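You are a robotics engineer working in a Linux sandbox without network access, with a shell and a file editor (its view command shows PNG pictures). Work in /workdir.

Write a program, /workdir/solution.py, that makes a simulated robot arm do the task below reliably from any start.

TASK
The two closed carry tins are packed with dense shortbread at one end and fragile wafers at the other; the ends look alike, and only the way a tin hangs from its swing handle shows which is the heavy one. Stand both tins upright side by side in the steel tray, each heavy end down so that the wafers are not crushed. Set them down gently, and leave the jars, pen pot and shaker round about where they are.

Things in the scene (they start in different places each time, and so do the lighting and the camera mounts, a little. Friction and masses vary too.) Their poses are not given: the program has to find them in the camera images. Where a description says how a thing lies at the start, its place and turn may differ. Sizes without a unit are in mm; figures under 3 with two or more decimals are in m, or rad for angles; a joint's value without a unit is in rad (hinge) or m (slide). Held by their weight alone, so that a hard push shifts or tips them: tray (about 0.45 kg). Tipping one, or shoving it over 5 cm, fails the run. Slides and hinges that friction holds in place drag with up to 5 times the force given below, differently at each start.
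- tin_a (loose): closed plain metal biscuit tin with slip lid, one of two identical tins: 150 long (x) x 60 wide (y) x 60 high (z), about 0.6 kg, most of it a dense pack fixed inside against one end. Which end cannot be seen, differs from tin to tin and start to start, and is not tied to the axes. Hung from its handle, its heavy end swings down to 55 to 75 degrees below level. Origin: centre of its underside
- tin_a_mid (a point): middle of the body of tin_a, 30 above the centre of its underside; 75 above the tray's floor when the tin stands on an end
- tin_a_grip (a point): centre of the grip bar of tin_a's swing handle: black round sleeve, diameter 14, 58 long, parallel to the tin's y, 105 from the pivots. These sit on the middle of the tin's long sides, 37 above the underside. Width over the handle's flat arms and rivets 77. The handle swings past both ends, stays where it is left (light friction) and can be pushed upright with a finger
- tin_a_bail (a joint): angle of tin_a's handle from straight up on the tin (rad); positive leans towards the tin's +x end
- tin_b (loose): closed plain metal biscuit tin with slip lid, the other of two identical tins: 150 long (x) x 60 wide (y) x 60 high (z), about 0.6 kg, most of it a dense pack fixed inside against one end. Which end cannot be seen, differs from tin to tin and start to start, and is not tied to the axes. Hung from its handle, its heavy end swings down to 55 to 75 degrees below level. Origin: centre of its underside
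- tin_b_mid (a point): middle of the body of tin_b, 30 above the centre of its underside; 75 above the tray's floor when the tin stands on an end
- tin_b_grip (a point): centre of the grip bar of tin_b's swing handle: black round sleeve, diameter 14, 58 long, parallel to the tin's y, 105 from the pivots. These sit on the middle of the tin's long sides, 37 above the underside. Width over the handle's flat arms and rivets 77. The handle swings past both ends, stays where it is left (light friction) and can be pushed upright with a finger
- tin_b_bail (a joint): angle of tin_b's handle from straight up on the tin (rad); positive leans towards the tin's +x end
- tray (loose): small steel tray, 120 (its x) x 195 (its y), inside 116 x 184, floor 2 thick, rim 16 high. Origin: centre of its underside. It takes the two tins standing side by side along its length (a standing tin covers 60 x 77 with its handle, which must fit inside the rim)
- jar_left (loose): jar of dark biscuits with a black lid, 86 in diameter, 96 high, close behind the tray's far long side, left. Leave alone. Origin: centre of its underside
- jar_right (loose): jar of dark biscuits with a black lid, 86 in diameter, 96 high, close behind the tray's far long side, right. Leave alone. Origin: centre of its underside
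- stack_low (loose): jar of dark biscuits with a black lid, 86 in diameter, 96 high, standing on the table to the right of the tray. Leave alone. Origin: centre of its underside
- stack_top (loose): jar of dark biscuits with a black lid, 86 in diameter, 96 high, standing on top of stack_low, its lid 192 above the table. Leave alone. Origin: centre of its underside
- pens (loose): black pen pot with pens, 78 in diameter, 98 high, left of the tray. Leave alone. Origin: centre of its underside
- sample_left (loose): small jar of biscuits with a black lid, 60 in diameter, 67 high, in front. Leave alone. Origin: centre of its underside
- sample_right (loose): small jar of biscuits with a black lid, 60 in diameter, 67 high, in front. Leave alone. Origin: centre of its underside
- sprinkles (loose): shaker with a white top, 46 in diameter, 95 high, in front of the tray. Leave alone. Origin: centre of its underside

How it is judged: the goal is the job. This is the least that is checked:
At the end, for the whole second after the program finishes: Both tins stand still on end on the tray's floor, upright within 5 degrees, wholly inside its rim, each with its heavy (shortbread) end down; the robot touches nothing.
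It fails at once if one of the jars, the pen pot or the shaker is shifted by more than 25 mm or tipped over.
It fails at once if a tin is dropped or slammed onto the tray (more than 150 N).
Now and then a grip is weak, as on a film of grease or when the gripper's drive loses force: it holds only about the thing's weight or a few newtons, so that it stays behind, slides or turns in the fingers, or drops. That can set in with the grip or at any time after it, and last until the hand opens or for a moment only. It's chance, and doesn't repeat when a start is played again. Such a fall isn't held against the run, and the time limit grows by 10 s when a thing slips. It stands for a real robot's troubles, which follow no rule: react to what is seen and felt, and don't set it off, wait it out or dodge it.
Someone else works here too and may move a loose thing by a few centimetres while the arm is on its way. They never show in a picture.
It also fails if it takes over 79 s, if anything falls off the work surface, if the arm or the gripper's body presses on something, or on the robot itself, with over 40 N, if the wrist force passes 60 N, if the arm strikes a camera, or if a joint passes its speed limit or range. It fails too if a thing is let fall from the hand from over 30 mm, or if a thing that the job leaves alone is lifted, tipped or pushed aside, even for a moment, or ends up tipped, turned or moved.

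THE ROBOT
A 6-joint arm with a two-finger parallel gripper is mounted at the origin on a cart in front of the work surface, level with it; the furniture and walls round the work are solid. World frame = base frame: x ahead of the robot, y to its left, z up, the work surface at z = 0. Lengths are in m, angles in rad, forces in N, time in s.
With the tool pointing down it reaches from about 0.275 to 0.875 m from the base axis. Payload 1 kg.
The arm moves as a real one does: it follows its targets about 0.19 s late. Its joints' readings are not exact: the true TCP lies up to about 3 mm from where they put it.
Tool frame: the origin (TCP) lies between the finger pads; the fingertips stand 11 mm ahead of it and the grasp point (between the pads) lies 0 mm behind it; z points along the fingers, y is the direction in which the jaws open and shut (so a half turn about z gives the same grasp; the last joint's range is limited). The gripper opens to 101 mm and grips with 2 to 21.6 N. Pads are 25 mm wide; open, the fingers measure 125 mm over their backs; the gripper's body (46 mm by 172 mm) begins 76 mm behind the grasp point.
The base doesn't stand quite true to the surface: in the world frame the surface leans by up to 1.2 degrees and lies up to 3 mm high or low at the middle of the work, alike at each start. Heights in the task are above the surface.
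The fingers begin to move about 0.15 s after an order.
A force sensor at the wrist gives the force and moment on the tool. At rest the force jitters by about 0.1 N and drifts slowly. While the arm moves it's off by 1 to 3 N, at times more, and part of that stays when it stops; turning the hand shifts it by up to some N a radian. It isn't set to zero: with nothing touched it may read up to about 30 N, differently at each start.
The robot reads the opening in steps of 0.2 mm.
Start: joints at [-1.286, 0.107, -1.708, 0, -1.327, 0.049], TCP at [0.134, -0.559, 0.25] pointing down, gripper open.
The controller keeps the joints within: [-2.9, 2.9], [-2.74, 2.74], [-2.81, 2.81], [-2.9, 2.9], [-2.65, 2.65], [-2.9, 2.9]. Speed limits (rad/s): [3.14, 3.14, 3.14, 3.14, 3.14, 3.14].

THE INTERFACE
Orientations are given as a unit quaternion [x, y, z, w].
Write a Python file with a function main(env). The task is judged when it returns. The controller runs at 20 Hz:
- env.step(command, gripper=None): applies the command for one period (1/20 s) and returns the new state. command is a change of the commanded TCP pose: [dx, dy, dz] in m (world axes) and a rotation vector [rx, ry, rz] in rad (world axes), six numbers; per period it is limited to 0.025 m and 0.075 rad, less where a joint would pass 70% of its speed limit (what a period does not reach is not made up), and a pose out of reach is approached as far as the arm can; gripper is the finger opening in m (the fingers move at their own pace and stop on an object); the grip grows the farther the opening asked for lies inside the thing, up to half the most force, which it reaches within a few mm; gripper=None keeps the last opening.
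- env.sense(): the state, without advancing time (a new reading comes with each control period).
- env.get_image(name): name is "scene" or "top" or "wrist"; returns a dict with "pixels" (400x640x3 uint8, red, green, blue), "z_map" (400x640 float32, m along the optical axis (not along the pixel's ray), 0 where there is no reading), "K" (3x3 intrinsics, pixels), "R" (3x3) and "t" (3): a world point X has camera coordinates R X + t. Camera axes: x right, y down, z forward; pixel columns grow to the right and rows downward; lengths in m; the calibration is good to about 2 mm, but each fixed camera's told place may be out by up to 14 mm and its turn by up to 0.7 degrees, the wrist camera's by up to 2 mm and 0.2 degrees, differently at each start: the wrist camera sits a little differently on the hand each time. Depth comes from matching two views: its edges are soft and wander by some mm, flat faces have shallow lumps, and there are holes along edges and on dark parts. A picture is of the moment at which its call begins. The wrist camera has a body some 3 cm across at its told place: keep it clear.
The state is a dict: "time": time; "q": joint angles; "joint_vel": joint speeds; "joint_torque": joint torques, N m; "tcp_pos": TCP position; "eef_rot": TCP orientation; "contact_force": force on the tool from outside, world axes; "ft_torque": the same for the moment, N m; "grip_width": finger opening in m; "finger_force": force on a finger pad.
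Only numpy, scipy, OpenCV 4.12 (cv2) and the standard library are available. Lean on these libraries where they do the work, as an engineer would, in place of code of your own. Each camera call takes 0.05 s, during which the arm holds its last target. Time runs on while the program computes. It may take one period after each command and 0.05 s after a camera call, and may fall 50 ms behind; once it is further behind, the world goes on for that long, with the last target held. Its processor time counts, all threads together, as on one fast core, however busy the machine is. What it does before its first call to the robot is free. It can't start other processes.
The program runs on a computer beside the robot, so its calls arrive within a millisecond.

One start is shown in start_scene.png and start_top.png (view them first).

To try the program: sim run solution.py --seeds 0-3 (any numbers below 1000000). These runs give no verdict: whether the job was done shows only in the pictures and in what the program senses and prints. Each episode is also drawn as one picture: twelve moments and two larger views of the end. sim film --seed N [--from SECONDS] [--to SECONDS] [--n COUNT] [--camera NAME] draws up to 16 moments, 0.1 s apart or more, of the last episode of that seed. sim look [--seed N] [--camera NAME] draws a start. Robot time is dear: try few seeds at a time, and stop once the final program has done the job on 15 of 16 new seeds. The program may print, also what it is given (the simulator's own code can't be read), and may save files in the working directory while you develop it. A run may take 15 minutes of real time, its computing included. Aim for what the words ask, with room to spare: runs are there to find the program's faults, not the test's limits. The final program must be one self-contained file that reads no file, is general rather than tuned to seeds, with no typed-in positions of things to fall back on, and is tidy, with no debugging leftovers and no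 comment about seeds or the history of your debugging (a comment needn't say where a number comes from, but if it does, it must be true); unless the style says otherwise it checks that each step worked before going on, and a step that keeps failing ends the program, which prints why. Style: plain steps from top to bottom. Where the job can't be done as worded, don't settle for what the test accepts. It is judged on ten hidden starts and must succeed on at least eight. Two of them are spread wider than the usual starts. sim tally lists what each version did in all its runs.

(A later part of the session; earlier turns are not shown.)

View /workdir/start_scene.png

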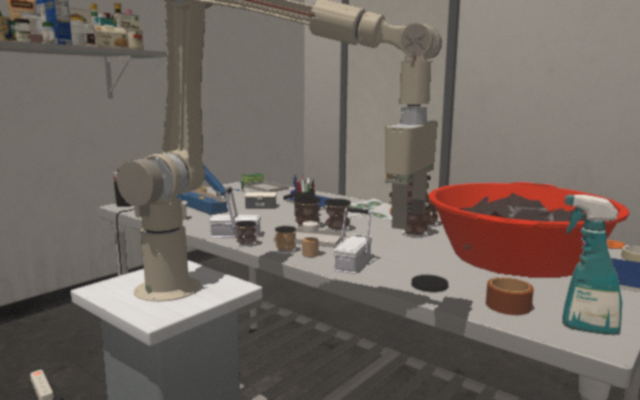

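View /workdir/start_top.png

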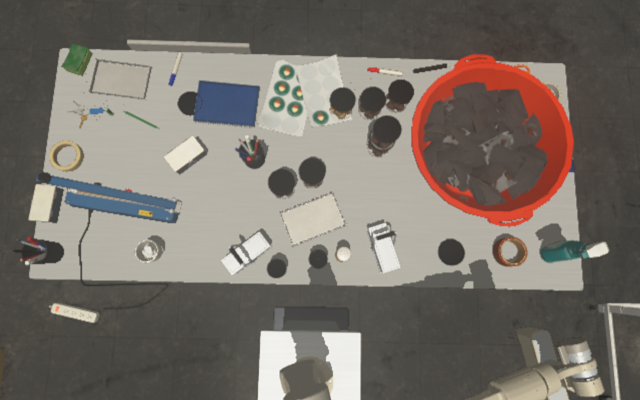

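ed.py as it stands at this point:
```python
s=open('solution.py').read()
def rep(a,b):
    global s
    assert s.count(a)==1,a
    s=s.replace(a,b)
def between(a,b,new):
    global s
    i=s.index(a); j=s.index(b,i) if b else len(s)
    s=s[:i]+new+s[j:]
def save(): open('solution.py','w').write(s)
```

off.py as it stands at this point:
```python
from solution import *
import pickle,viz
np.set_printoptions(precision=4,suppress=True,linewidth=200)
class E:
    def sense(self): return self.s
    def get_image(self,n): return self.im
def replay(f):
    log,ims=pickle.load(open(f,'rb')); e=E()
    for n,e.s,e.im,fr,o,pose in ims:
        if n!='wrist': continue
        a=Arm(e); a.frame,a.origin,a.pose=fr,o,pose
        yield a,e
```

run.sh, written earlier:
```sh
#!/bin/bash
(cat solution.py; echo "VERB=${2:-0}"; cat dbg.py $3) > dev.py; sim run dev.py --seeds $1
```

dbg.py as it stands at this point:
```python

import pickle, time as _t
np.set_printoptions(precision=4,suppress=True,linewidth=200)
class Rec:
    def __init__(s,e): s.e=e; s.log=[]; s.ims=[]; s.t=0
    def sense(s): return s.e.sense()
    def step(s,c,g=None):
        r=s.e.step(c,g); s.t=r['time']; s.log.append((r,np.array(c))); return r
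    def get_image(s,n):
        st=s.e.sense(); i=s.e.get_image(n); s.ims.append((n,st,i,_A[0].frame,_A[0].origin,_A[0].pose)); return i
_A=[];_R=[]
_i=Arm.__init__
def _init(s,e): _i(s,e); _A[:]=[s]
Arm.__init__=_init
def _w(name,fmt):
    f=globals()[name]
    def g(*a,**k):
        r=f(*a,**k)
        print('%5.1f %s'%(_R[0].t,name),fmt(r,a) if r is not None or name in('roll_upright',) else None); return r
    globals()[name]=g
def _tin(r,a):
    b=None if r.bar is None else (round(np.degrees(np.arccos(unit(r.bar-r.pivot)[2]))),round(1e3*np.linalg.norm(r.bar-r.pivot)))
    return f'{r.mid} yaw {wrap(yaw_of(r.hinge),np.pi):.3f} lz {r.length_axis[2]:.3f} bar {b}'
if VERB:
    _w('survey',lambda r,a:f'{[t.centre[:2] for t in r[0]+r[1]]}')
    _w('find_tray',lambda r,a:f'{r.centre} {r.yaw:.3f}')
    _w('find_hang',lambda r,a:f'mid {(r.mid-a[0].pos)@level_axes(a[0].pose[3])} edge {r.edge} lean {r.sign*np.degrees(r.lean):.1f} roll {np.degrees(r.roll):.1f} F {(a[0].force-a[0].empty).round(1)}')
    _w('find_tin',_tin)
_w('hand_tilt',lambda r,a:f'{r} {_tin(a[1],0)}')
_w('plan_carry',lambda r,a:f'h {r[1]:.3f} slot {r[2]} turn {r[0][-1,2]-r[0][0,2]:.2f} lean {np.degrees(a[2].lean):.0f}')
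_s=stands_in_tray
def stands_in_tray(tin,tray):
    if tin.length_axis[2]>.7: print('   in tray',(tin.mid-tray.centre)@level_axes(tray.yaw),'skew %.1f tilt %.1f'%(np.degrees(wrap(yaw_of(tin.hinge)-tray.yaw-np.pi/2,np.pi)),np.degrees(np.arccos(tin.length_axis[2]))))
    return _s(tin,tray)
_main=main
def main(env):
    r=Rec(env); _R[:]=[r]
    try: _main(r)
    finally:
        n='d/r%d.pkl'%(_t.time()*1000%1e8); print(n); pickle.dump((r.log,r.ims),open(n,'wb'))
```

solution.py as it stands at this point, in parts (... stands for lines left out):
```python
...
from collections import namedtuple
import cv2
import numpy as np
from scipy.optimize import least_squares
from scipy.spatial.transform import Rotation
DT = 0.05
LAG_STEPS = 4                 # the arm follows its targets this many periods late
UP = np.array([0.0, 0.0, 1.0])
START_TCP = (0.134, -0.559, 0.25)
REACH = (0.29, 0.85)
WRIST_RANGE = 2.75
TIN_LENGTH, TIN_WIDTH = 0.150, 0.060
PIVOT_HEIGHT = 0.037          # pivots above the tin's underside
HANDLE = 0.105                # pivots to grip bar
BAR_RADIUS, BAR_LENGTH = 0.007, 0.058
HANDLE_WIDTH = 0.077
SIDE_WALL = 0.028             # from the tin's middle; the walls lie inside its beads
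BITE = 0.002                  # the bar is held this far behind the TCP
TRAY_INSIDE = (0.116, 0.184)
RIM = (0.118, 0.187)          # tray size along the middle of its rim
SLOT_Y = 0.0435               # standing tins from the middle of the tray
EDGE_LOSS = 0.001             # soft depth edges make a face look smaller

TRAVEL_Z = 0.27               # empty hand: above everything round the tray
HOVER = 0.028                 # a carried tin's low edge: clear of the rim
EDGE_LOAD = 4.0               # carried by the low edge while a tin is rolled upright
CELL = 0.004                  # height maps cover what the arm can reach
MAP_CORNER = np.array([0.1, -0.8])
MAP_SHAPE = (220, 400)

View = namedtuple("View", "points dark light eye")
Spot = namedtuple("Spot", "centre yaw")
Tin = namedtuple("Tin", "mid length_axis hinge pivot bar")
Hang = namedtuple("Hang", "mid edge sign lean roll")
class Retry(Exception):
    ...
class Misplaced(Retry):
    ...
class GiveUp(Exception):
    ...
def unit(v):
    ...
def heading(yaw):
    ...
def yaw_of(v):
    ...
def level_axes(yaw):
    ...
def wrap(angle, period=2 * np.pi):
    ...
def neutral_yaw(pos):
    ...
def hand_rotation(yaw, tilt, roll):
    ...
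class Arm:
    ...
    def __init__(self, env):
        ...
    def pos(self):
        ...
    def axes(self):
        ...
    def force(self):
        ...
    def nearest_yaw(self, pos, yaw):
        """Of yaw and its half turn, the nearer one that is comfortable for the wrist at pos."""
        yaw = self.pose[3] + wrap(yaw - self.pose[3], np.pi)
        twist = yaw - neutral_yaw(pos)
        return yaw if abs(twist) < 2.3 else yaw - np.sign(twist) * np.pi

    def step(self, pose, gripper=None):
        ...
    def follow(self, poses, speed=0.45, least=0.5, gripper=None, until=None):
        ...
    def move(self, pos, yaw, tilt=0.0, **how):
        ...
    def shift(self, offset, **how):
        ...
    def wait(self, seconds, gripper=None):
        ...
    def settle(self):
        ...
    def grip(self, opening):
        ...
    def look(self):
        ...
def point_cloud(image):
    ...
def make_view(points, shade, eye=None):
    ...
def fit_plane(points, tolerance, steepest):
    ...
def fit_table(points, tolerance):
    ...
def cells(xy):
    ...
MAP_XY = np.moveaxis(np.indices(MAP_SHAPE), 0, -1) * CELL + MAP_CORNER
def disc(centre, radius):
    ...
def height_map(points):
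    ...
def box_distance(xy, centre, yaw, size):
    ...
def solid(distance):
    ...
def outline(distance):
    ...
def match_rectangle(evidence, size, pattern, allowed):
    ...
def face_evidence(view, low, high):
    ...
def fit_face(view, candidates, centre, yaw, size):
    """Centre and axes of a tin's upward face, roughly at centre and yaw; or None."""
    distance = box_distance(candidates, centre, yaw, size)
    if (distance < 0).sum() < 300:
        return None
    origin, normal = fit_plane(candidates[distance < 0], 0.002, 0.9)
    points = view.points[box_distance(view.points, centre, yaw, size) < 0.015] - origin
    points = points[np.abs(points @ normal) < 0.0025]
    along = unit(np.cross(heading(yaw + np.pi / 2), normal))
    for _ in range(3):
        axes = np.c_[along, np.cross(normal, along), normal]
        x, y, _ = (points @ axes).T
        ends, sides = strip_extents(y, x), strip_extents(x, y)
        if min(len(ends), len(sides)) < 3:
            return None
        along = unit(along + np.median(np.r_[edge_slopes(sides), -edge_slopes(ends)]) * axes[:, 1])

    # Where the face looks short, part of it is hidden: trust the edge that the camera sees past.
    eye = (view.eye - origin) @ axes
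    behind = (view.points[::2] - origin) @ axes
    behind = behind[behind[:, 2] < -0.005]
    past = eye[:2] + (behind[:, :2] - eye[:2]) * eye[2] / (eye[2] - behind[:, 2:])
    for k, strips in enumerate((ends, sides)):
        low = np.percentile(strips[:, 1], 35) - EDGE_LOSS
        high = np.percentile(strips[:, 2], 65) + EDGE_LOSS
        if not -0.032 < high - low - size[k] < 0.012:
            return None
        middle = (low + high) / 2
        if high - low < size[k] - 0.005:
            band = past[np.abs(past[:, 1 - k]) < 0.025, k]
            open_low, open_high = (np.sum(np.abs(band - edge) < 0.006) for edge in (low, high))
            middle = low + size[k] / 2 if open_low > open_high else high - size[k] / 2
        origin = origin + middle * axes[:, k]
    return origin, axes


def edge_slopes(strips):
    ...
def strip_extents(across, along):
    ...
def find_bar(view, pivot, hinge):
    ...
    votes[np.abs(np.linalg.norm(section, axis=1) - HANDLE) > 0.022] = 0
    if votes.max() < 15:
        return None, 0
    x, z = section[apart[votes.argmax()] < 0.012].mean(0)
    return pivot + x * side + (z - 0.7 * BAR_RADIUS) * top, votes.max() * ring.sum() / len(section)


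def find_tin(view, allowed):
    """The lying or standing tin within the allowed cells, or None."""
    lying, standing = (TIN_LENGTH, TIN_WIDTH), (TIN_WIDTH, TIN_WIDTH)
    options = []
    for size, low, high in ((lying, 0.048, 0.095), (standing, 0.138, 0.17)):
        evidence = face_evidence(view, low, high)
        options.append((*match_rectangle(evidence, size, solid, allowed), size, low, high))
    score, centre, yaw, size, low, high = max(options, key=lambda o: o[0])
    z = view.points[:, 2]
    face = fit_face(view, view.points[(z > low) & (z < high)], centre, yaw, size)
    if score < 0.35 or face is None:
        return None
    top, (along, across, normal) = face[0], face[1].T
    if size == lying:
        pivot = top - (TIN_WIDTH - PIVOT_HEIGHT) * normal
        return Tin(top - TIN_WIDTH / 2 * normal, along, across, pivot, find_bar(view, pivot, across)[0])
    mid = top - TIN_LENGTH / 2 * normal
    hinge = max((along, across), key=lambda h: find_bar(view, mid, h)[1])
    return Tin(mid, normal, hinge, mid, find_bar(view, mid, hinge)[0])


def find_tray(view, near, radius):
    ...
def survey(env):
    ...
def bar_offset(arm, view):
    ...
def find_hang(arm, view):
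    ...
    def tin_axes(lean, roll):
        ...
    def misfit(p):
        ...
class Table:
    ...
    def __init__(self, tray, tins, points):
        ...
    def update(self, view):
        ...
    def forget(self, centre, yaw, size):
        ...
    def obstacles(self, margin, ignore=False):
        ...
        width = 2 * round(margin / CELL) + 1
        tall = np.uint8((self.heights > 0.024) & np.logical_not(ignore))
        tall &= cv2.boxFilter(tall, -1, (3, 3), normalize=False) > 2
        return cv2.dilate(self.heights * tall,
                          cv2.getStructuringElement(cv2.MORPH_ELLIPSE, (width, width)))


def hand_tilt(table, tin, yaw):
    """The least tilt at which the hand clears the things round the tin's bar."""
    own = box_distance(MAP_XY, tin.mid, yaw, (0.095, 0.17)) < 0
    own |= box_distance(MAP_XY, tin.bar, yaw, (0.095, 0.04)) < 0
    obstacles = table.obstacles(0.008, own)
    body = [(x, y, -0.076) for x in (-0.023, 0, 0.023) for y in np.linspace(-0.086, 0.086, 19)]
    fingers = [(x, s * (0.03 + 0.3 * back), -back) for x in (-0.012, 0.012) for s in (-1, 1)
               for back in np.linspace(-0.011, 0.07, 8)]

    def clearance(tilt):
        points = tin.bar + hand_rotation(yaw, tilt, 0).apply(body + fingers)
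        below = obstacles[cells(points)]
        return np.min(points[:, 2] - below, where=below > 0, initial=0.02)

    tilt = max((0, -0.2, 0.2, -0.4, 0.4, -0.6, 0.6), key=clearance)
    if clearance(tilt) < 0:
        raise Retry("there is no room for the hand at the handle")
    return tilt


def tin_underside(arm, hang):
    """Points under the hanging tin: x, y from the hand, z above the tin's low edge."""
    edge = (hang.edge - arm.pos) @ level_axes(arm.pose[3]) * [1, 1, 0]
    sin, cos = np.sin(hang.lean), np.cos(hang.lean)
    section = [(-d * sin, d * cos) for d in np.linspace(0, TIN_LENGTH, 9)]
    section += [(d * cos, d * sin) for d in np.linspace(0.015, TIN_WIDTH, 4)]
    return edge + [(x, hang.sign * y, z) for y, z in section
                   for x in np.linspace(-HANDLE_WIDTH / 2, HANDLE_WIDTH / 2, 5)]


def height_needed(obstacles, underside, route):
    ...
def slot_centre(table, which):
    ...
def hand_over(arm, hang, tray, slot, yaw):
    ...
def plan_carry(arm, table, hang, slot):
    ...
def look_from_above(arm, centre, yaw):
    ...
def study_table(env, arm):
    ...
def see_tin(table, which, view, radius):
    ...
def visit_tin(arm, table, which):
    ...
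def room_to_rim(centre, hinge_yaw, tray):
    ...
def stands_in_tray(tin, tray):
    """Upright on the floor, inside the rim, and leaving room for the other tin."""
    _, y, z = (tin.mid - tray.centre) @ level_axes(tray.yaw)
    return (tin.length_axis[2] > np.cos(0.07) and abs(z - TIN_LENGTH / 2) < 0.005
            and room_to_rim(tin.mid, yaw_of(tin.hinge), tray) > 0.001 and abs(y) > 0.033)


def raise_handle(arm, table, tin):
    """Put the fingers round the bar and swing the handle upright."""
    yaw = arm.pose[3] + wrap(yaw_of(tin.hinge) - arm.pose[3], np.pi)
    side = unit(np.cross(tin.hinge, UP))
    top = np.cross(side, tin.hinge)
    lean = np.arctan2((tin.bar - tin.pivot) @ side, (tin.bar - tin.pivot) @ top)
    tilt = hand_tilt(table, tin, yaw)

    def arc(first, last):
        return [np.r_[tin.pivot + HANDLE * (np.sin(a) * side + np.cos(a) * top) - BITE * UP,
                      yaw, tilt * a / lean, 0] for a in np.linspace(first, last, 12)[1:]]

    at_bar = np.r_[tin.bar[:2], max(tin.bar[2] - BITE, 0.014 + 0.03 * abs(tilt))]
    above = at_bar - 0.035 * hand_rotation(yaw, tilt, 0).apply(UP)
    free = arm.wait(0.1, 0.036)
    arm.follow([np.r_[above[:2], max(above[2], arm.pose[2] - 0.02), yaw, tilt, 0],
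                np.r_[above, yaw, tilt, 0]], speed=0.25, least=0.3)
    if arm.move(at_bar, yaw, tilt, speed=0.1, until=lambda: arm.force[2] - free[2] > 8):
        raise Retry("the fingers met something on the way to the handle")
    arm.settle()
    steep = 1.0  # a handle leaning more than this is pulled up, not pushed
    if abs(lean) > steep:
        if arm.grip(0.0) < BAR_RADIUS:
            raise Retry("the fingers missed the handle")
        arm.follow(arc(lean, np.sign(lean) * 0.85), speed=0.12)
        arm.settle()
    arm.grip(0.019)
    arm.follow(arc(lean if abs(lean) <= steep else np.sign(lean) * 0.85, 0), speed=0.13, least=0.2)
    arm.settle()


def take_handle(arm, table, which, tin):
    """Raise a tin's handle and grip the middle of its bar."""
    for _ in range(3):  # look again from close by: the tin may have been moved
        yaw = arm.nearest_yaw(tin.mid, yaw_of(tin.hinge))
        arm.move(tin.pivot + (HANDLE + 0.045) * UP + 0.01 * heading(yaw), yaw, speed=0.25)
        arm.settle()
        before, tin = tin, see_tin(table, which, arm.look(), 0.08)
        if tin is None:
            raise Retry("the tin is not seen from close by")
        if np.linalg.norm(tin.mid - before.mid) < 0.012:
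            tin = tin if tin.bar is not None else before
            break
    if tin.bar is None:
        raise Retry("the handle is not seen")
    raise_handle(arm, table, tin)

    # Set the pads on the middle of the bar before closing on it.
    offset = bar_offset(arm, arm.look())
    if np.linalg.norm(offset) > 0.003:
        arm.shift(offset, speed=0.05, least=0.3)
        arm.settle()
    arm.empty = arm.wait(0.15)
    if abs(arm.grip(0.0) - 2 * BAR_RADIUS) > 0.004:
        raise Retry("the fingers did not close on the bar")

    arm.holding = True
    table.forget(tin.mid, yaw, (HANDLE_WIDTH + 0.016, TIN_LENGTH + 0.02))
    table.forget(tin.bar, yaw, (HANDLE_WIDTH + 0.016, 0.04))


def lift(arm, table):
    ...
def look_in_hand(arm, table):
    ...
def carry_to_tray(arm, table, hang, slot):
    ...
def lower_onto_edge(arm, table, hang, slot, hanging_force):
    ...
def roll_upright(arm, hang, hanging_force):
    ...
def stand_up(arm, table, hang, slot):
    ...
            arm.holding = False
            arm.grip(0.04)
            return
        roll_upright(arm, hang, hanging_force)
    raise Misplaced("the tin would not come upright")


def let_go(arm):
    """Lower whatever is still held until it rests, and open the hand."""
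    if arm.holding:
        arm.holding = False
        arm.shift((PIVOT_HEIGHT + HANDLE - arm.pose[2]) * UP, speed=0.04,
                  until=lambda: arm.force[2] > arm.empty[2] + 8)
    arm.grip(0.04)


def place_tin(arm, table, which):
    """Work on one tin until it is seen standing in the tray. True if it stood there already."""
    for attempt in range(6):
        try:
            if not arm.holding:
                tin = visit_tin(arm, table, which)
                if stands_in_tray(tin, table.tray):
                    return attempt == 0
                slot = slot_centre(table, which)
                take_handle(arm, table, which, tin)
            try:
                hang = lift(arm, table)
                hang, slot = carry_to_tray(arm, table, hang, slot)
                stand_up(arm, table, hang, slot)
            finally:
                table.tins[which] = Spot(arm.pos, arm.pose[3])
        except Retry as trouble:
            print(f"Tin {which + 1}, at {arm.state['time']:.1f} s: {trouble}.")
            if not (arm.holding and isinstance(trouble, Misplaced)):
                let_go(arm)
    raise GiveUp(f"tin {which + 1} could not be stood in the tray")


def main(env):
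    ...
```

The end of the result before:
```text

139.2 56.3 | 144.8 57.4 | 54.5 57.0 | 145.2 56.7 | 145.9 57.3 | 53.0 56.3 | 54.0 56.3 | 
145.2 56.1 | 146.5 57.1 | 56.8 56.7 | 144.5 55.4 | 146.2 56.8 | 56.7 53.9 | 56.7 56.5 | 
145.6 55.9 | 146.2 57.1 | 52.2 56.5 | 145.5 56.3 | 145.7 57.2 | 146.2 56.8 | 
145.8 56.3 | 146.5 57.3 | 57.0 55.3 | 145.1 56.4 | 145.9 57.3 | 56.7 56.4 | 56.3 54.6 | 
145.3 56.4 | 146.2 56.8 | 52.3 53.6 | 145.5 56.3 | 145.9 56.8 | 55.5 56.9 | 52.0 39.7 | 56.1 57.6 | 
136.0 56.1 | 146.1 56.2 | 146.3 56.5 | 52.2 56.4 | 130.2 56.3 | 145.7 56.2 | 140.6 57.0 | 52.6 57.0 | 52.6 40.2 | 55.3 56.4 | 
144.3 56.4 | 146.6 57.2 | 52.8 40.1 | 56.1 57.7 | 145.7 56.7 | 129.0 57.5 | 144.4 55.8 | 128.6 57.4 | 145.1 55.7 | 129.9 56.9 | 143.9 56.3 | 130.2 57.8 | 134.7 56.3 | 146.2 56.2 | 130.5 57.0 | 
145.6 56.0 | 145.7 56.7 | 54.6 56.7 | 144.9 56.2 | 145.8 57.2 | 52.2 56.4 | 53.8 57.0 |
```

```bash
cd /workdir; python3 - <<'E'
from ed import *
rep("EDGE_LOSS = 0.001             # soft depth edges make a face look smaller","EDGE_LOSS = 0.003             # a tin's face is flat only to within this of its edge")
rep("size[k] - 0.005:","size[k] - 0.006:")
save()
E
bash run.sh 2 1 | cut -c1-170; bash run.sh 6; bash run.sh 8-12
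```

```text
seed 2: ran (38.25 s, 0.6 s of it while the program computed)
  peaks (forces smoothed over 0.04 s; joint_speed as a share of its limit): {'wrist_N': 6.47, 'joint_speed': 0.54}
  printed:
      0.0 survey [array([0.428, 0.192]), array([ 0.484, -0.284]), array([0.524, 0.012]), array([ 0.448, -0.24 ]), array([0.352, 0.652])]
      3.2 find_tray [0.512  0.0164 0.0016] -0.323
      5.2 find_tin [0.411  0.1907 0.0292] yaw -1.465 lz -0.002 bar (6, 106)
      6.2 find_tin [0.4115 0.1905 0.029 ] yaw -1.463 lz -0.001 bar (6, 106)
      6.2 hand_tilt 0 [0.4115 0.1905 0.029 ] yaw -1.463 lz -0.001 bar (6, 106)
     11.0 find_hang mid [-0.0024 -0.0033 -0.1038] edge [0.4007 0.1895 0.0296] lean 16.2 roll 0.2 F [-0.1 -0.  -5.2]
     11.0 plan_carry h 0.028 slot [0.     0.0435 0.    ] turn -0.43 lean 16
     12.4 find_hang mid [-0.0026 -0.0035 -0.104 ] edge [0.5008 0.0818 0.0297] lean 15.8 roll 0.3 F [-0.6  0.6 -5.2]
     12.4 find_tray [0.5159 0.0177 0.0012] -0.322
     13.4 find_hang mid [-0.0023 -0.0031 -0.1038] edge [0.5028 0.0671 0.0299] lean 16.2 roll 0.2 F [-0.3  0.2 -5.1]
     13.4 find_tray [0.516  0.0176 0.0012] -0.322
     15.2 find_hang mid [-0.0023 -0.0028 -0.1037] edge [0.5022 0.0679 0.0021] lean 16.1 roll 0.1 F [-0.8  0.4 -2.8]
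     16.6 find_hang mid [-0.0025 -0.0076 -0.1026] edge [0.4984 0.0697 0.0007] lean 1.3 roll 0.2 F [-1.3  1.2  0.4]
     18.4 find_tin [0.5242 0.0607 0.0763] yaw 1.248 lz 1.000 bar (5, 107)
     18.4 find_tray [0.5154 0.0176 0.0015] -0.318
       in tray [-0.0052  0.0437  0.0748] skew -0.3 tilt 1.5
     20.2 find_tin [ 0.4696 -0.283   0.0296] yaw -1.405 lz 0.001 bar (13, 106)
     21.3 find_tin [ 0.4699 -0.2831  0.0294] yaw -1.407 lz 0.001 bar (13, 106)
     21.3 hand_tilt 0 [ 0.4699 -0.2831  0.0294] yaw -1.407 lz 0.001 bar (13, 106)
     26.2 find_hang mid [-0.0029 -0.006  -0.1073] edge [ 0.4875 -0.2776  0.0293] lean 39.2 roll 1.5 F [-0.8 -0.2 -6.7]
     26.2 plan_carry h 0.028 slot [ 0.014  -0.0434  0.    ] turn -0.48 lean 39
     28.5 find_hang mid [-0.0028 -0.006  -0.1072] edge [ 0.4829 -0.0324  0.0307] lean 39.3 roll 1.5 F [-0.2 -0.3 -6.7]
     28.5 find_tray [0.5158 0.0184 0.0019] -0.320
     29.4 find_hang mid [-0.0028 -0.0063 -0.1072] edge [ 0.4861 -0.0176  0.0297] lean 39.1 roll 1.5 F [-0.5 -0.4 -6.8]
     29.4 find_tray [0.5156 0.0179 0.0015] -0.319
     31.7 find_hang mid [-0.0025 -0.0208 -0.1054] edge [ 0.489  -0.0196  0.001 ] lean 31.3 roll 1.0 F [-0.8 -0.2 -4.4]
     33.8 find_hang mid [-0.0024 -0.0181 -0.1017] edge [ 0.4919 -0.022   0.001 ] lean 0.3 roll 0.1 F [-1.2 -0.7 -0.7]
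     35.7 find_tin [ 0.5151 -0.0296  0.0762] yaw 1.250 lz 1.000 bar (13, 108)
     35.7 find_tray [0.515  0.0181 0.0021] -0.318
       in tray [ 0.015  -0.0453  0.0741] skew -0.2 tilt 0.8
     36.7 find_tin [0.5241 0.0609 0.0762] yaw 1.250 lz 1.000 bar (5, 107)
     36.7 find_tray [0.5152 0.0179 0.0015] -0.324
       in tray [-0.0053  0.0436  0.0747] skew 0.2 tilt 1.4
    Done: both tins stand in the tray.
    d/r17140903.pkl
seed 2 drawn, picture: /workdir/pics/film_12_2.png
1 run
seed 6: ran (40.05 s, 0.55 s of it while the program computed)
  peaks (forces smoothed over 0.04 s; joint_speed as a share of its limit): {'wrist_N': 6.76, 'joint_speed': 0.55}
  printed:
      5.8 hand_tilt 0 [0.4969 0.247  0.0292] yaw -0.948 lz 0.002 bar (37, 105)
     11.6 plan_carry h 0.028 slot [0.     0.0435 0.    ] turn -0.71 lean 16
       in tray [-0.0047  0.0444  0.0754] skew 0.2 tilt 1.7
     22.0 hand_tilt 0 [ 0.381  -0.2635  0.0307] yaw -0.706 lz 0.007 bar (25, 106)
     27.4 plan_carry h 0.052 slot [ 0.     -0.0431  0.    ] turn -0.96 lean 17
       in tray [-0.0006 -0.044   0.0753] skew -0.6 tilt 1.4
       in tray [-0.0048  0.044   0.0753] skew 0.2 tilt 1.6
    Done: both tins stand in the tray.
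    d/r17187642.pkl
seed 6 drawn, picture: /workdir/pics/film_13_6.png
1 run
seed 8: ran (40.12 s, 0.62 s of it while the program computed)
  peaks (forces smoothed over 0.04 s; joint_speed as a share of its limit): {'wrist_N': 6.26, 'joint_speed': 0.54}
  printed:
      6.1 hand_tilt 0 [ 0.4952 -0.1873  0.0293] yaw 1.016 lz 0.000 bar (24, 105)
     11.3 plan_carry h 0.028 slot [ 0.     -0.0435  0.    ] turn 0.79 lean 21
       in tray [-0.001  -0.0422  0.0743] skew -0.4 tilt 1.6
     22.4 hand_tilt 0 [0.3908 0.2753 0.0288] yaw 0.638 lz -0.000 bar (23, 105)
     27.6 plan_carry h 0.028 slot [0.014  0.0441 0.    ] turn -1.97 lean 40
       in tray [0.0154 0.0418 0.0743] skew -0.8 tilt 1.1
       in tray [-0.0005 -0.0442  0.0743] skew 0.7 tilt 1.4
    Done: both tins stand in the tray.
    d/r17243229.pkl
seed 9: ran (40.93 s, 0.63 s of it while the program computed)
  peaks (forces smoothed over 0.04 s; joint_speed as a share of its limit): {'wrist_N': 6.34, 'joint_speed': 0.37}
  printed:
      6.3 hand_tilt 0 [ 0.4928 -0.2742  0.0304] yaw -0.975 lz -0.002 bar (38, 106)
     12.1 plan_carry h 0.028 slot [ 0.     -0.0435  0.    ] turn 2.78 lean 30
       in tray [-0.0004 -0.0407  0.075 ] skew 1.6 tilt 1.5
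     24.9 hand_tilt 0 [0.5322 0.3318 0.0289] yaw 1.495 lz 0.004 bar (25, 105)
     30.2 plan_carry h 0.028 slot [0.     0.0449 0.    ] turn 0.31 lean 18
       in tray [-0.      0.0461  0.0751] skew 0.3 tilt 1.3
       in tray [-0.0012 -0.0413  0.0749] skew 0.2 tilt 1.4
    Done: both tins stand in the tray.
    d/r17243293.pkl
seed 10: ran (38.78 s, 0.58 s of it while the program computed)
  peaks (forces smoothed over 0.04 s; joint_speed as a share of its limit): {'wrist_N': 6.4, 'joint_speed': 0.27}
  printed:
      6.0 hand_tilt 0 [ 0.506  -0.2631  0.0308] yaw -1.016 lz 0.007 bar (34, 106)
     11.6 plan_carry h 0.034 slot [ 0.014  -0.0435  0.    ] turn -0.58 lean 43
       in tray [ 0.0176 -0.0453  0.0747] skew 0.7 tilt 1.3
     23.7 hand_tilt 0 [0.4402 0.2504 0.0287] yaw -0.678 lz -0.003 bar (10, 106)
     28.8 plan_carry h 0.028 slot [0.     0.0426 0.    ] turn -0.92 lean 17
       in tray [-0.0045  0.0423  0.0748] skew -0.3 tilt 1.5
       in tray [ 0.0146 -0.0457  0.0746] skew 1.2 tilt 1.1
    Done: both tins stand in the tray.
    d/r17237982.pkl
seed 11: ran (43.68 s, 0.58 s of it while the program computed)
  peaks (forces smoothed over 0.04 s; joint_speed as a share of its limit): {'wrist_N': 6.11, 'joint_speed': 0.52}
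  printed:
      6.5 hand_tilt 0 [ 0.4574 -0.3073  0.0298] yaw 0.428 lz 0.003 bar (28, 105)
     11.9 plan_carry h 0.028 slot [ 0.     -0.0435  0.    ] turn 0.77 lean 27
       in tray [-0.0003 -0.0416  0.0753] skew 0.6 tilt 1.6
     24.2 hand_tilt 0 [0.3797 0.3602 0.0295] yaw -0.654 lz 0.002 bar (17, 107)
     29.2 plan_carry h 0.028 slot [0.     0.0444 0.    ] turn -4.43 lean 34
       in tray [0.0006 0.0429 0.0755] skew 0.6 tilt 1.3
       in tray [ 0.0001 -0.0441  0.0754] skew -0.1 tilt 1.6
    Done: both tins stand in the tray.
    d/r17245128.pkl
seed 12: ran (39.13 s, 0.57 s of it while the program computed)
  peaks (forces smoothed over 0.04 s; joint_speed as a share of its limit): {'wrist_N': 6.51, 'joint_speed': 0.52}
  printed:
      6.0 hand_tilt 0 [0.3791 0.3338 0.0283] yaw 0.071 lz -0.003 bar (6, 106)
     10.8 plan_carry h 0.028 slot [0.     0.0435 0.    ] turn 1.25 lean 25
       in tray [-0.0003  0.0457  0.0742] skew -1.6 tilt 1.7
     22.4 hand_tilt 0 [ 0.5862 -0.2227  0.0306] yaw -0.272 lz 0.005 bar (19, 106)
     27.6 plan_carry h 0.028 slot [ 0.     -0.0424  0.    ] turn -1.55 lean 16
       in tray [-0.0048 -0.042   0.0743] skew 0.1 tilt 1.7
       in tray [-0.0015  0.0422  0.074 ] skew -0.2 tilt 1.6
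    Done: both tins stand in the tray.
    d/r17276910.pkl
seed 8 drawn, picture: /workdir/pics/film_18_8.png
seed 9 drawn, picture: /workdir/pics/film_18_9.png
seed 10 drawn, picture: /workdir/pics/film_18_10.png
seed 11 drawn, picture: /workdir/pics/film_18_11.png
seed 12 drawn, picture: /workdir/pics/film_18_12.png
5 run
```

```bash
cd /workdir; python3 - <<'E'
s=open('dbg.py').read()
s=s.replace("    try: _main(r)\n","""    try:
        _main(r); print('END',r.t)
        if r.t<74 and not _A[0].holding:
            look_from_above(_A[0],np.array([.1,-.5,0]),-1.3+_A[0].pose[3]-neutral_yaw(_A[0].pose)); r.get_image('top')
""")
s=s.replace("        r=s.e.step(c,g);","""        if s.drop<=s.t<s.drop+.3: g=.022
        elif s.drop+.3<=s.t: g=0.; s.drop=1e9
        r=s.e.step(c,g);""").replace("s.t=0\n","s.t=0; s.drop=1e9\n")
s+='''
def inject(name,n,delay):
    f=globals()[name]; k=[0]
    def g(*a,**kw):
        k[0]+=1
        if k[0]==n: _R[0].drop=_R[0].t+delay; print('INJECT',name,_R[0].drop)
        return f(*a,**kw)
    globals()[name]=g
'''
open('dbg.py','w').write(s)
E
cat > inj.sh <<'E'
echo "inject('$2',$3,$4)" > i.py; bash run.sh $1 ${5:-0} i.py | grep -v "^1 run\|printed:"
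E
bash inj.sh 13 lift 1 0.9; bash inj.sh 14 carry_to_tray 1 0.7; bash inj.sh 15 stand_up 2 0;  bash inj.sh 16 carry_to_tray 2 1.0
```

```text
seed 13: ran (31.12 s, 0.28 s of it while the program computed)
  peaks (forces smoothed over 0.04 s; joint_speed as a share of its limit): {'wrist_N': 11.29, 'joint_speed': 0.54}
      5.6 hand_tilt 0 [ 0.4372 -0.2295  0.0293] yaw 0.797 lz -0.000 bar (8, 106)
    INJECT lift 9.325000000000001
    Tin 1, at 10.0 s: the handle slipped out of the fingers.
    Tin 1, at 12.9 s: there is no room for the hand at the handle.
     15.8 hand_tilt -0.6 [ 0.4749 -0.2673  0.0293] yaw 0.794 lz -0.000 bar (84, 102)
    Tin 1, at 17.3 s: the fingers met something on the way to the handle.
    Tin 1, at 20.9 s: there is no room for the hand at the handle.
    Tin 1, at 23.8 s: there is no room for the hand at the handle.
    Tin 1, at 26.7 s: there is no room for the hand at the handle.
    Stopped: tin 1 could not be stood in the tray.
    END 27.275
    d/r17332944.pkl
seed 13 drawn, picture: /workdir/pics/film_19_13.png
seed 14: ran (49.19 s, 0.59 s of it while the program computed)
  peaks (forces smoothed over 0.04 s; joint_speed as a share of its limit): {'wrist_N': 7.53, 'joint_speed': 0.54}
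      5.9 hand_tilt 0 [0.4455 0.306  0.0285] yaw -0.396 lz -0.005 bar (18, 106)
    INJECT carry_to_tray 11.725
     11.0 plan_carry h 0.028 slot [0.     0.0435 0.    ] turn -0.88 lean 16
    Tin 1, at 12.3 s: the handle slipped out of the fingers.
       in tray [-0.0198  0.203   0.0726] skew 41.0 tilt 1.1
     15.3 hand_tilt 0 [0.4641 0.1988 0.0741] yaw -0.557 lz 1.000 bar (16, 108)
     19.7 plan_carry h 0.028 slot [0.     0.0435 0.    ] turn -0.72 lean 18
       in tray [0.0004 0.043  0.0751] skew 1.0 tilt 1.2
     30.2 hand_tilt 0 [ 0.53   -0.2275  0.031 ] yaw -1.247 lz 0.001 bar (8, 107)
     35.0 plan_carry h 0.028 slot [ 0.007  -0.0438  0.    ] turn -0.03 lean 37
       in tray [ 0.0071 -0.045   0.0747] skew 0.1 tilt 0.5
       in tray [0.0008 0.043  0.075 ] skew 0.6 tilt 1.3
    Done: both tins stand in the tray.
    END 44.7667
    d/r17387863.pkl
seed 14 drawn, picture: /workdir/pics/film_20_14.png
seed 15: ran (41.93 s, 0.53 s of it while the program computed)
  peaks (forces smoothed over 0.04 s; joint_speed as a share of its limit): {'wrist_N': 6.2, 'joint_speed': 0.38}
      6.2 hand_tilt 0 [ 0.4884 -0.2294  0.0305] yaw -0.983 lz 0.007 bar (37, 105)
     11.9 plan_carry h 0.028 slot [ 0.     -0.0435  0.    ] turn -0.95 lean 16
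       in tray [ 0.0005 -0.0439  0.0743] skew -0.2 tilt 1.3
     24.8 hand_tilt 0 [0.4304 0.3287 0.0274] yaw 0.808 lz -0.002 bar (34, 104)
     30.5 plan_carry h 0.028 slot [0.     0.0433 0.    ] turn 0.40 lean 20
    INJECT stand_up 33.9417
    Tin 2, at 34.5 s: the handle slipped out of the fingers.
       in tray [-0.0127  0.0448  0.0741] skew -0.4 tilt 0.8
       in tray [ 0.0007 -0.0406  0.0746] skew 0.5 tilt 1.4
    Done: both tins stand in the tray.
    END 37.4083
    d/r17440290.pkl
seed 15 drawn, picture: /workdir/pics/film_21_15.png
seed 16: ran (52.33 s, 0.53 s of it while the program computed)
  peaks (forces smoothed over 0.04 s; joint_speed as a share of its limit): {'wrist_N': 7.01, 'joint_speed': 0.38}
      6.3 hand_tilt 0 [0.465  0.3447 0.0284] yaw 0.843 lz 0.000 bar (36, 105)
     12.0 plan_carry h 0.028 slot [0.     0.0435 0.    ] turn -2.53 lean 34
       in tray [-0.0015  0.0417  0.0743] skew -0.4 tilt 1.0
     24.8 hand_tilt 0 [ 0.4763 -0.2431  0.0295] yaw 1.308 lz -0.003 bar (15, 106)
    INJECT carry_to_tray 30.8333
     29.8 plan_carry h 0.028 slot [ 0.     -0.0444  0.    ] turn 0.14 lean 21
    Tin 2, at 31.5 s: the handle slipped out of the fingers.
       in tray [-0.0171 -0.2095  0.0724] skew -4.5 tilt 1.1
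     34.4 hand_tilt 0 [ 0.4965 -0.1011  0.074 ] yaw 1.371 lz 1.000 bar (28, 108)
     38.9 plan_carry h 0.028 slot [ 0.     -0.0444  0.    ] turn 0.08 lean 19
       in tray [ 0.0004 -0.0462  0.0741] skew 0.7 tilt 1.3
       in tray [-0.0047  0.0418  0.0741] skew -0.1 tilt 1.2
    Done: both tins stand in the tray.
    END 47.5583
    d/r17503112.pkl
seed 16 drawn, picture: /workdir/pics/film_22_16.png
```

```bash
cd /workdir; cat > show.py <<'E'
from off import *
import sys
I=[cv2.putText(e.im['pixels'][...,::-1].copy(),'%.1f'%e.s['time'],(5,30),0,1,(0,255,255),2) for a,e in replay('d/r%s.pkl'%sys.argv[1]) if float(sys.argv[2])<e.s['time']<float(sys.argv[3])][:9]
while len(I)%3: I.append(I[0]*0)
cv2.imwrite('d/m.png',np.vstack([np.hstack(I[i:i+3]) for i in range(0,len(I),3)]))
E
python3 show.py 17332944 4 21
```

View /workdir/d/m.png

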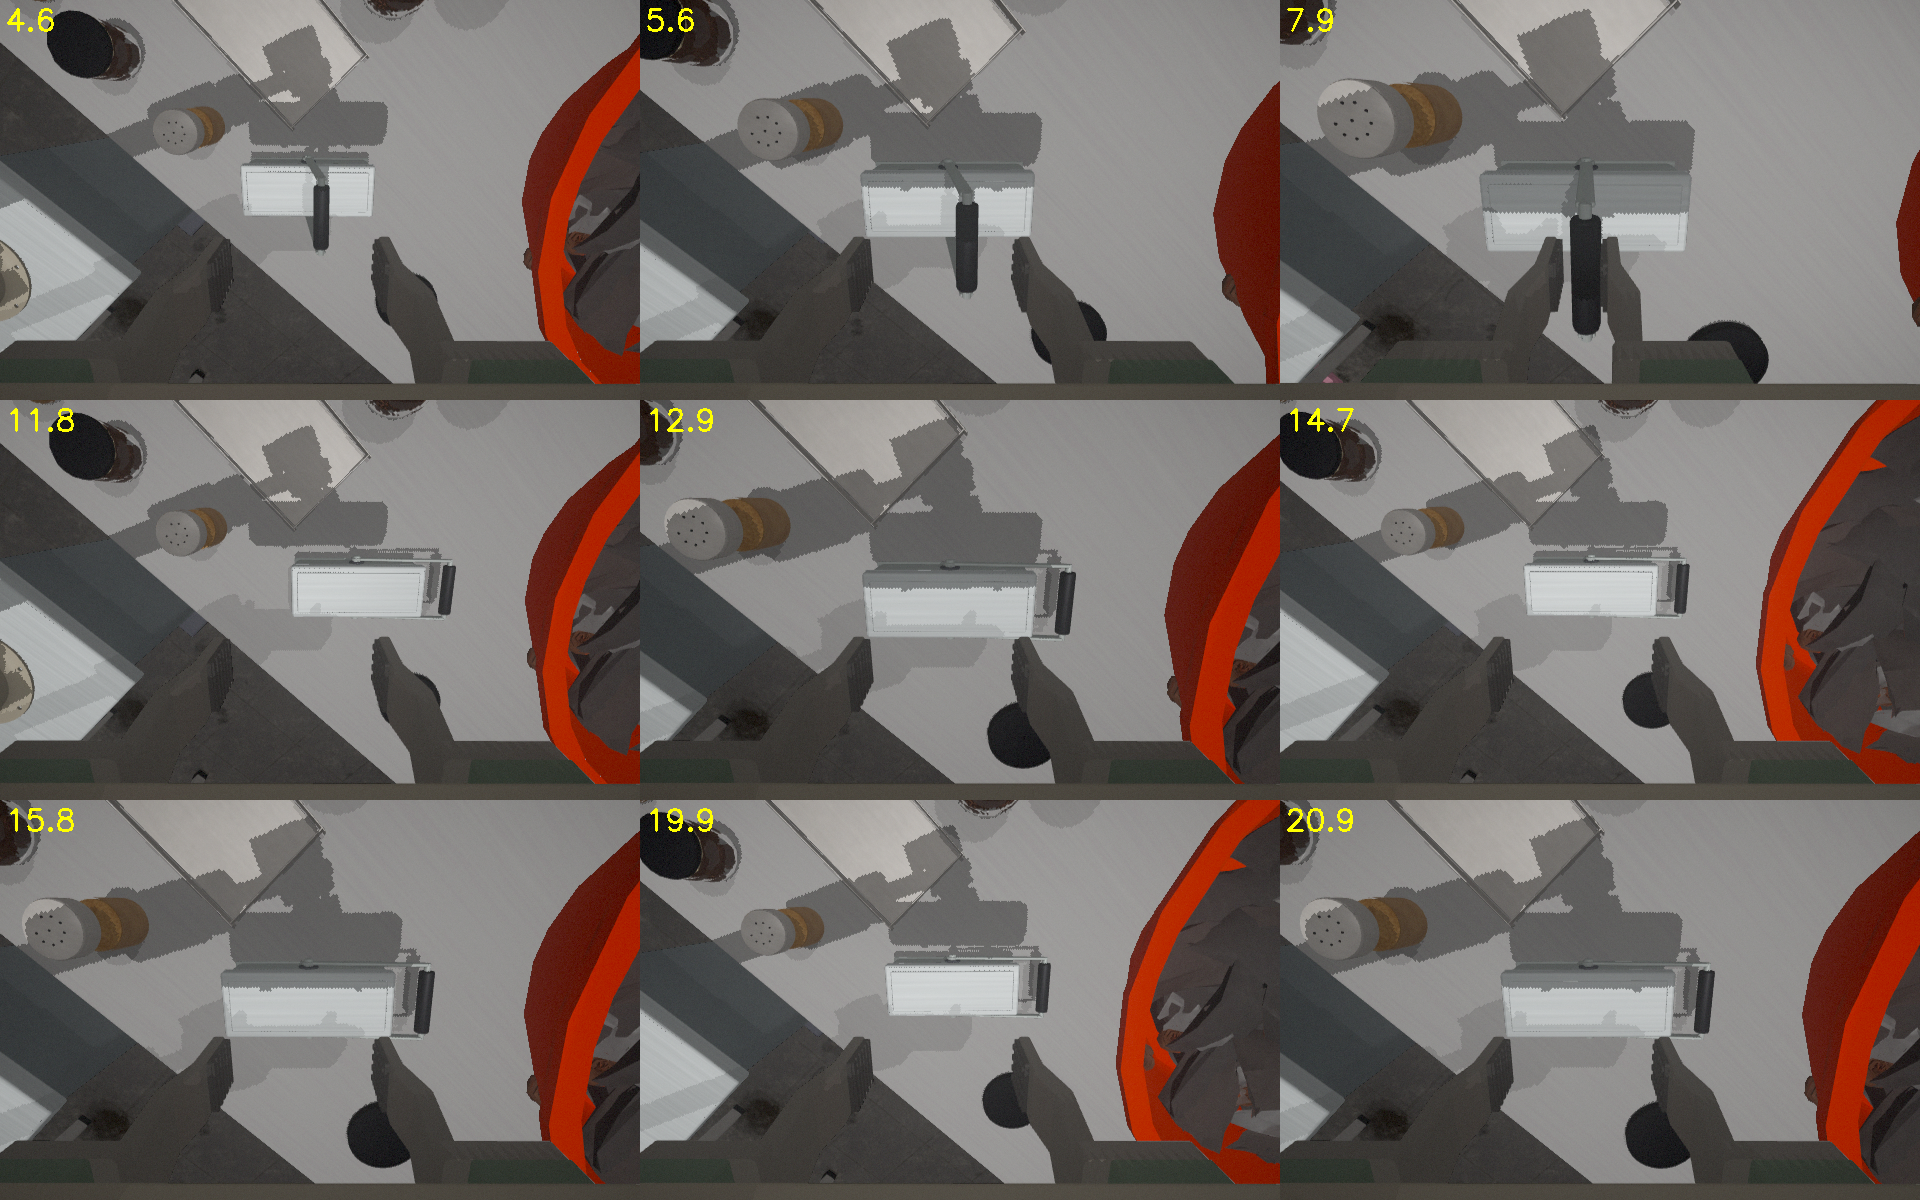

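```bash
cd /workdir; python3 - <<'E'
from ed import *
between("def find_tin","    if size == lying",'''def find_tin(view, allowed):
    """The lying, standing or leaning tin within the allowed cells, or None."""
    lying, standing = (TIN_LENGTH, TIN_WIDTH), (TIN_WIDTH, TIN_WIDTH)
    z, options = view.points[:, 2], []
    for size, low, high, doubt in ((lying, 0.048, 0.095, 0), (standing, 0.138, 0.17, 0),
                                   (lying, 0.03, 0.165, 0.15)):
        score, centre, yaw = match_rectangle(face_evidence(view, low, high), size, solid, allowed)
        options.append((score - doubt, view.points[(z > low) & (z < high)], centre, yaw, size))
    for score, candidates, centre, yaw, size in sorted(options, key=lambda o: -o[0]):
        face = fit_face(view, candidates, centre, yaw, size) if score > 0.35 else None
        if face is not None:
            break
    else:
        return None
    top, (along, across, normal) = face[0], face[1].T
''')
between("def hand_tilt","def tin_underside",'''def clear_grasp(table, tin, grasps):
    """The first (yaw, tilt, opening) with room for the hand at the bar, else the roomiest."""
    hinge_yaw = yaw_of(tin.hinge)
    own = box_distance(MAP_XY, tin.mid, hinge_yaw, (0.088, 0.17)) < 0
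    own |= box_distance(MAP_XY, tin.bar, hinge_yaw, (0.088, 0.045)) < 0
    obstacles = table.obstacles(0.008, own)
    body = [(x, y, -0.076) for x in (-0.023, 0, 0.023) for y in np.linspace(-0.086, 0.086, 19)]
    camera = [(x, y, -0.115) for x in (0.05, 0.075, 0.1) for y in (-0.015, 0.01, 0.035)]

    def clearance(grasp):
        yaw, tilt, opening = grasp
        fingers = [(x, s * (opening / 2 + 0.012 + 0.3 * max(back, 0)), -back) for s in (-1, 1)
                   for x in (-0.012, 0.012) for back in np.linspace(-0.011, 0.07, 8)]
        points = tin.bar + hand_rotation(yaw, tilt, 0).apply(body + camera + fingers)
        below = obstacles[cells(points)]
        return np.min(points[:, 2] - below, where=below > 0, initial=0.015)

    best = max(grasps, key=clearance)
    if clearance(best) < 0:
        raise Retry("there is no room for the hand at the handle")
    return best


''')
between("def raise_handle","    arm.empty = arm.wait",'''def handle_lean(tin):
    """The handle's angle from upright, about the hinge."""
    side = unit(np.cross(tin.hinge, UP))
    return np.arctan2((tin.bar - tin.pivot) @ side, (tin.bar - tin.pivot) @ np.cross(side, tin.hinge))


def swing_handle(arm, tin):
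    """Take the hand along the bar's arc until the handle is upright."""
    side = unit(np.cross(tin.hinge, UP))
    top, lean = np.cross(side, tin.hinge), handle_lean(tin)
    arm.follow([np.r_[tin.pivot + HANDLE * (np.sin(u * lean) * side + np.cos(u * lean) * top) - BITE * UP,
                      arm.pose[3], u * arm.pose[4], 0] for u in np.linspace(1, 0, 12)[1:]],
               speed=0.14, least=0.2)
    arm.settle()


def straddle_bar(arm, centre, yaw, tilt, opening):
    """Lower the open fingers round the bar."""
    at_bar = np.r_[centre[:2], max(centre[2] - BITE, 0.014)]
    above = at_bar - 0.035 * hand_rotation(yaw, tilt, 0).apply(UP)
    arm.move(np.r_[above[:2], max(above[2], arm.pose[2] - 0.02)], yaw, tilt,
             speed=0.25, least=0.3, gripper=opening)
    if arm.pose[2] - above[2] > 0.005:
        arm.move(above, yaw, tilt, speed=0.25, least=0.3)
    free = arm.force
    if arm.move(at_bar, yaw, tilt, speed=0.08, until=lambda: arm.force[2] - free[2] > 9):
        raise Retry("the fingers met something on the way to the handle")
    arm.settle()


def pull_handle_up(arm, table, tin):
    """Pinch a handle that lies low, by the ends of its bar if there is room, and raise it."""
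    along = arm.nearest_yaw(tin.bar, yaw_of(tin.hinge))
    across = arm.nearest_yaw(tin.bar, along + np.pi / 2)
    grasps = [(yaw, 0.0, 0.1) for yaw in (across, across - np.pi, across + np.pi)
              if abs(yaw - neutral_yaw(tin.bar)) < WRIST_RANGE - 0.25] + [(along, 0.0, 0.024)]
    yaw, tilt, opening = clear_grasp(table, tin, grasps)
    if arm.pose[2] < TRAVEL_Z - 0.02:
        arm.shift((TRAVEL_Z - arm.pose[2]) * UP)
    straddle_bar(arm, tin.bar, yaw, tilt, opening)
    if arm.grip(0.0) < opening / 2.5:
        raise Retry("the fingers missed the handle")
    swing_handle(arm, tin)
    arm.grip(opening)
    arm.shift(0.05 * UP)


def push_handle_upright(arm, table, tin):
    """Swing the handle upright between loose fingers; a firm grip would drag the tin."""
    yaw = arm.pose[3] + wrap(yaw_of(tin.hinge) - arm.pose[3], np.pi)
    grasp = clear_grasp(table, tin, [(yaw, tilt, 0.036) for tilt in (0, -0.2, 0.2, -0.4, 0.4)])
    outward = 0.05 * (tin.bar - tin.pivot) * [1, 1, 0]  # keeps the inner finger off the tin
    straddle_bar(arm, tin.bar + outward, *grasp)
    arm.grip(0.019)
    swing_handle(arm, tin)


def take_handle(arm, table, which, tin):
    """Raise a tin's handle and grip the middle of its bar."""
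    for _ in range(4):  # until a look from close by agrees: the tin may have been moved
        if tin.bar is not None and abs(handle_lean(tin)) > LOW_HANDLE:
            pull_handle_up(arm, table, tin)
        yaw = arm.nearest_yaw(tin.mid, yaw_of(tin.hinge))
        arm.move(tin.pivot + (HANDLE + 0.045) * UP + 0.01 * heading(yaw), yaw, speed=0.25)
        arm.settle()
        before, tin = tin, see_tin(table, which, arm.look(), 0.08)
        if tin is None or tin.bar is None:
            raise Retry("the tin and its handle are not seen from close by")
        if np.linalg.norm(tin.mid - before.mid) < 0.012 and abs(handle_lean(tin)) <= LOW_HANDLE:
            break
    else:
        raise Retry("the tin or its handle does not stay put")
    push_handle_upright(arm, table, tin)

    # Set the pads on the middle of the bar before closing on it.
    offset = bar_offset(arm, arm.look())
    if np.linalg.norm(offset) > 0.016:
        raise Retry("the bar is not where it should be")
    if np.linalg.norm(offset) > 0.003:
        arm.shift(offset, speed=0.05, least=0.3)
        arm.settle()
''')
rep("CELL = 0.004 ","LOW_HANDLE = 1.0              # a handle leaning more is pulled up, not pushed\nCELL = 0.004 ")
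rep("EDGE_LOAD = 4.0","EDGE_LOAD = 3.6")
rep("0, 0.15)\n    x, y, yaw","0, 0.17)\n    x, y, yaw")
between("def let_go","def place_tin",'''def let_go(arm):
    """Lower whatever still hangs from the hand until it rests, and open the fingers."""
    was_holding, arm.holding = arm.holding, False
    if was_holding and arm.wait(0.3)[2] < arm.empty[2] - 3:
        arm.shift((PIVOT_HEIGHT + HANDLE - arm.pose[2]) * UP, speed=0.04,
                  until=lambda: arm.force[2] > arm.empty[2] + 5)
    arm.grip(min(max(arm.state["grip_width"] + 0.012, 0.03), 0.1))


''')
rep('''        yaw = self.pose[3] + wrap(yaw - self.pose[3], np.pi)
        twist = yaw - neutral_yaw(pos)
        return yaw if abs(twist) < 2.3 else yaw - np.sign(twist) * np.pi''','''        middle = neutral_yaw(pos)
        wanted = middle + np.clip(0.8 * (self.pose[3] - middle), -0.7, 0.7)
        return wanted + wrap(yaw - wanted, np.pi)''')
save()
d=open('dbg.py').read().replace("_w('hand_tilt',lambda r,a:f'{r} ","_w('clear_grasp',lambda r,a:f'{np.array(r)} ");open('dbg.py','w').write(d)
E
bash inj.sh 13 lift 1 0.9; bash inj.sh 10 carry_to_tray 1 0.6;  bash inj.sh 8 stand_up 2 0.5; bash inj.sh 4 stand_up 1 0.
```

```text
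seed 13: ran (20.35 s, 0.4 s of it while the program computed)
  peaks (forces smoothed over 0.04 s; joint_speed as a share of its limit): {'wrist_N': 5.19, 'joint_speed': 0.53}
      5.6 clear_grasp [0.7984 0.     0.036 ] [ 0.4371 -0.2294  0.0294] yaw 0.798 lz 0.000 bar (8, 106)
    INJECT lift 9.450000000000001
    Tin 1, at 10.1 s: the handle slipped out of the fingers.
    Tin 1, at 11.9 s: there is no room for the hand at the handle.
    Tin 1, at 13.2 s: there is no room for the hand at the handle.
    Tin 1, at 14.3 s: there is no room for the hand at the handle.
    Tin 1, at 15.4 s: there is no room for the hand at the handle.
    Tin 1, at 16.5 s: there is no room for the hand at the handle.
    Stopped: tin 1 could not be stood in the tray.
    END 16.95
    d/r17813457.pkl
seed 13 drawn, picture: /workdir/pics/film_23_13.png
seed 10: ran (60.21 s, 0.86 s of it while the program computed)
  peaks (forces smoothed over 0.04 s; joint_speed as a share of its limit): {'wrist_N': 6.41, 'joint_speed': 0.51}
      6.0 clear_grasp [-1.0166  0.      0.036 ] [ 0.5063 -0.263   0.0308] yaw -1.017 lz 0.006 bar (34, 105)
    INJECT carry_to_tray 12.5417
     11.9 plan_carry h 0.033 slot [ 0.014  -0.0435  0.    ] turn -0.58 lean 43
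    Tin 1, at 13.2 s: the handle slipped out of the fingers.
     15.1 clear_grasp [0.2951 0.     0.1   ] [ 0.4555 -0.2083  0.0303] yaw -1.276 lz 0.004 bar (65, 104)
     25.1 clear_grasp [-1.2743  0.      0.036 ] [ 0.4775 -0.1999  0.0306] yaw -1.274 lz 0.005 bar (17, 106)
     30.2 plan_carry h 0.028 slot [ 0.014  -0.0435  0.    ] turn -0.32 lean 43
       in tray [ 0.0177 -0.0451  0.0746] skew -0.3 tilt 1.1
     42.2 clear_grasp [-0.6794  0.      0.036 ] [0.4404 0.2502 0.0287] yaw -0.679 lz -0.002 bar (10, 106)
     47.3 plan_carry h 0.028 slot [0.     0.0427 0.    ] turn -0.91 lean 17
       in tray [-0.0034  0.0423  0.0748] skew -0.0 tilt 1.4
       in tray [ 0.0155 -0.0448  0.0747] skew 0.7 tilt 1.4
    Done: both tins stand in the tray.
    END 55.8917
    d/r17874793.pkl
seed 10 drawn, picture: /workdir/pics/film_24_10.png
seed 8: ran (62.54 s, 0.94 s of it while the program computed)
  peaks (forces smoothed over 0.04 s; joint_speed as a share of its limit): {'wrist_N': 6.26, 'joint_speed': 0.54}
      6.1 clear_grasp [1.0213 0.     0.036 ] [ 0.4951 -0.1873  0.0292] yaw 1.021 lz -0.001 bar (24, 105)
     11.6 plan_carry h 0.028 slot [ 0.     -0.0435  0.    ] turn 0.78 lean 21
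       in tray [-0.0006 -0.0425  0.0744] skew -0.1 tilt 1.6
     22.6 clear_grasp [0.6457 0.     0.036 ] [0.391  0.2756 0.0287] yaw 0.646 lz -0.001 bar (23, 105)
     28.0 plan_carry h 0.028 slot [0.007 0.044 0.   ] turn -1.97 lean 40
    INJECT stand_up 32.125
    Tin 2, at 32.7 s: the handle slipped out of the fingers.
     34.6 clear_grasp [-1.4583  0.      0.024 ] [0.4165 0.072  0.0404] yaw -1.458 lz 0.136 bar (62, 104)
     42.1 clear_grasp [-1.4521  0.      0.036 ] [0.4699 0.0748 0.0447] yaw -1.452 lz -0.185 bar (32, 105)
     48.2 plan_carry h 0.028 slot [0.007  0.0421 0.    ] turn 0.12 lean 41
       in tray [0.0104 0.0392 0.0746] skew 0.0 tilt 1.6
       in tray [-0.0002 -0.0445  0.0744] skew 0.6 tilt 1.5
    Done: both tins stand in the tray.
    END 58.175
    d/r17948671.pkl
seed 8 drawn, picture: /workdir/pics/film_25_8.png
seed 4: ran (27.18 s, 0.43 s of it while the program computed)
  peaks (forces smoothed over 0.04 s; joint_speed as a share of its limit): {'wrist_N': 6.0, 'joint_speed': 0.3}
      6.0 clear_grasp [-0.4461  0.      0.036 ] [0.5015 0.2842 0.0282] yaw -0.446 lz -0.001 bar (38, 105)
     12.1 plan_carry h 0.028 slot [0.     0.0435 0.    ] turn -1.45 lean 34
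    INJECT stand_up 15.175
    Tin 1, at 15.8 s: the handle slipped out of the fingers.
    Tin 1, at 17.7 s: there is no room for the hand at the handle.
    Tin 1, at 19.1 s: there is no room for the hand at the handle.
    Tin 1, at 20.2 s: there is no room for the hand at the handle.
    Tin 1, at 21.3 s: there is no room for the hand at the handle.
    Tin 1, at 22.4 s: there is no room for the hand at the handle.
    Stopped: tin 1 could not be stood in the tray.
    END 22.8333
    d/r17983935.pkl
seed 4 drawn, picture: /workdir/pics/film_26_4.png
```

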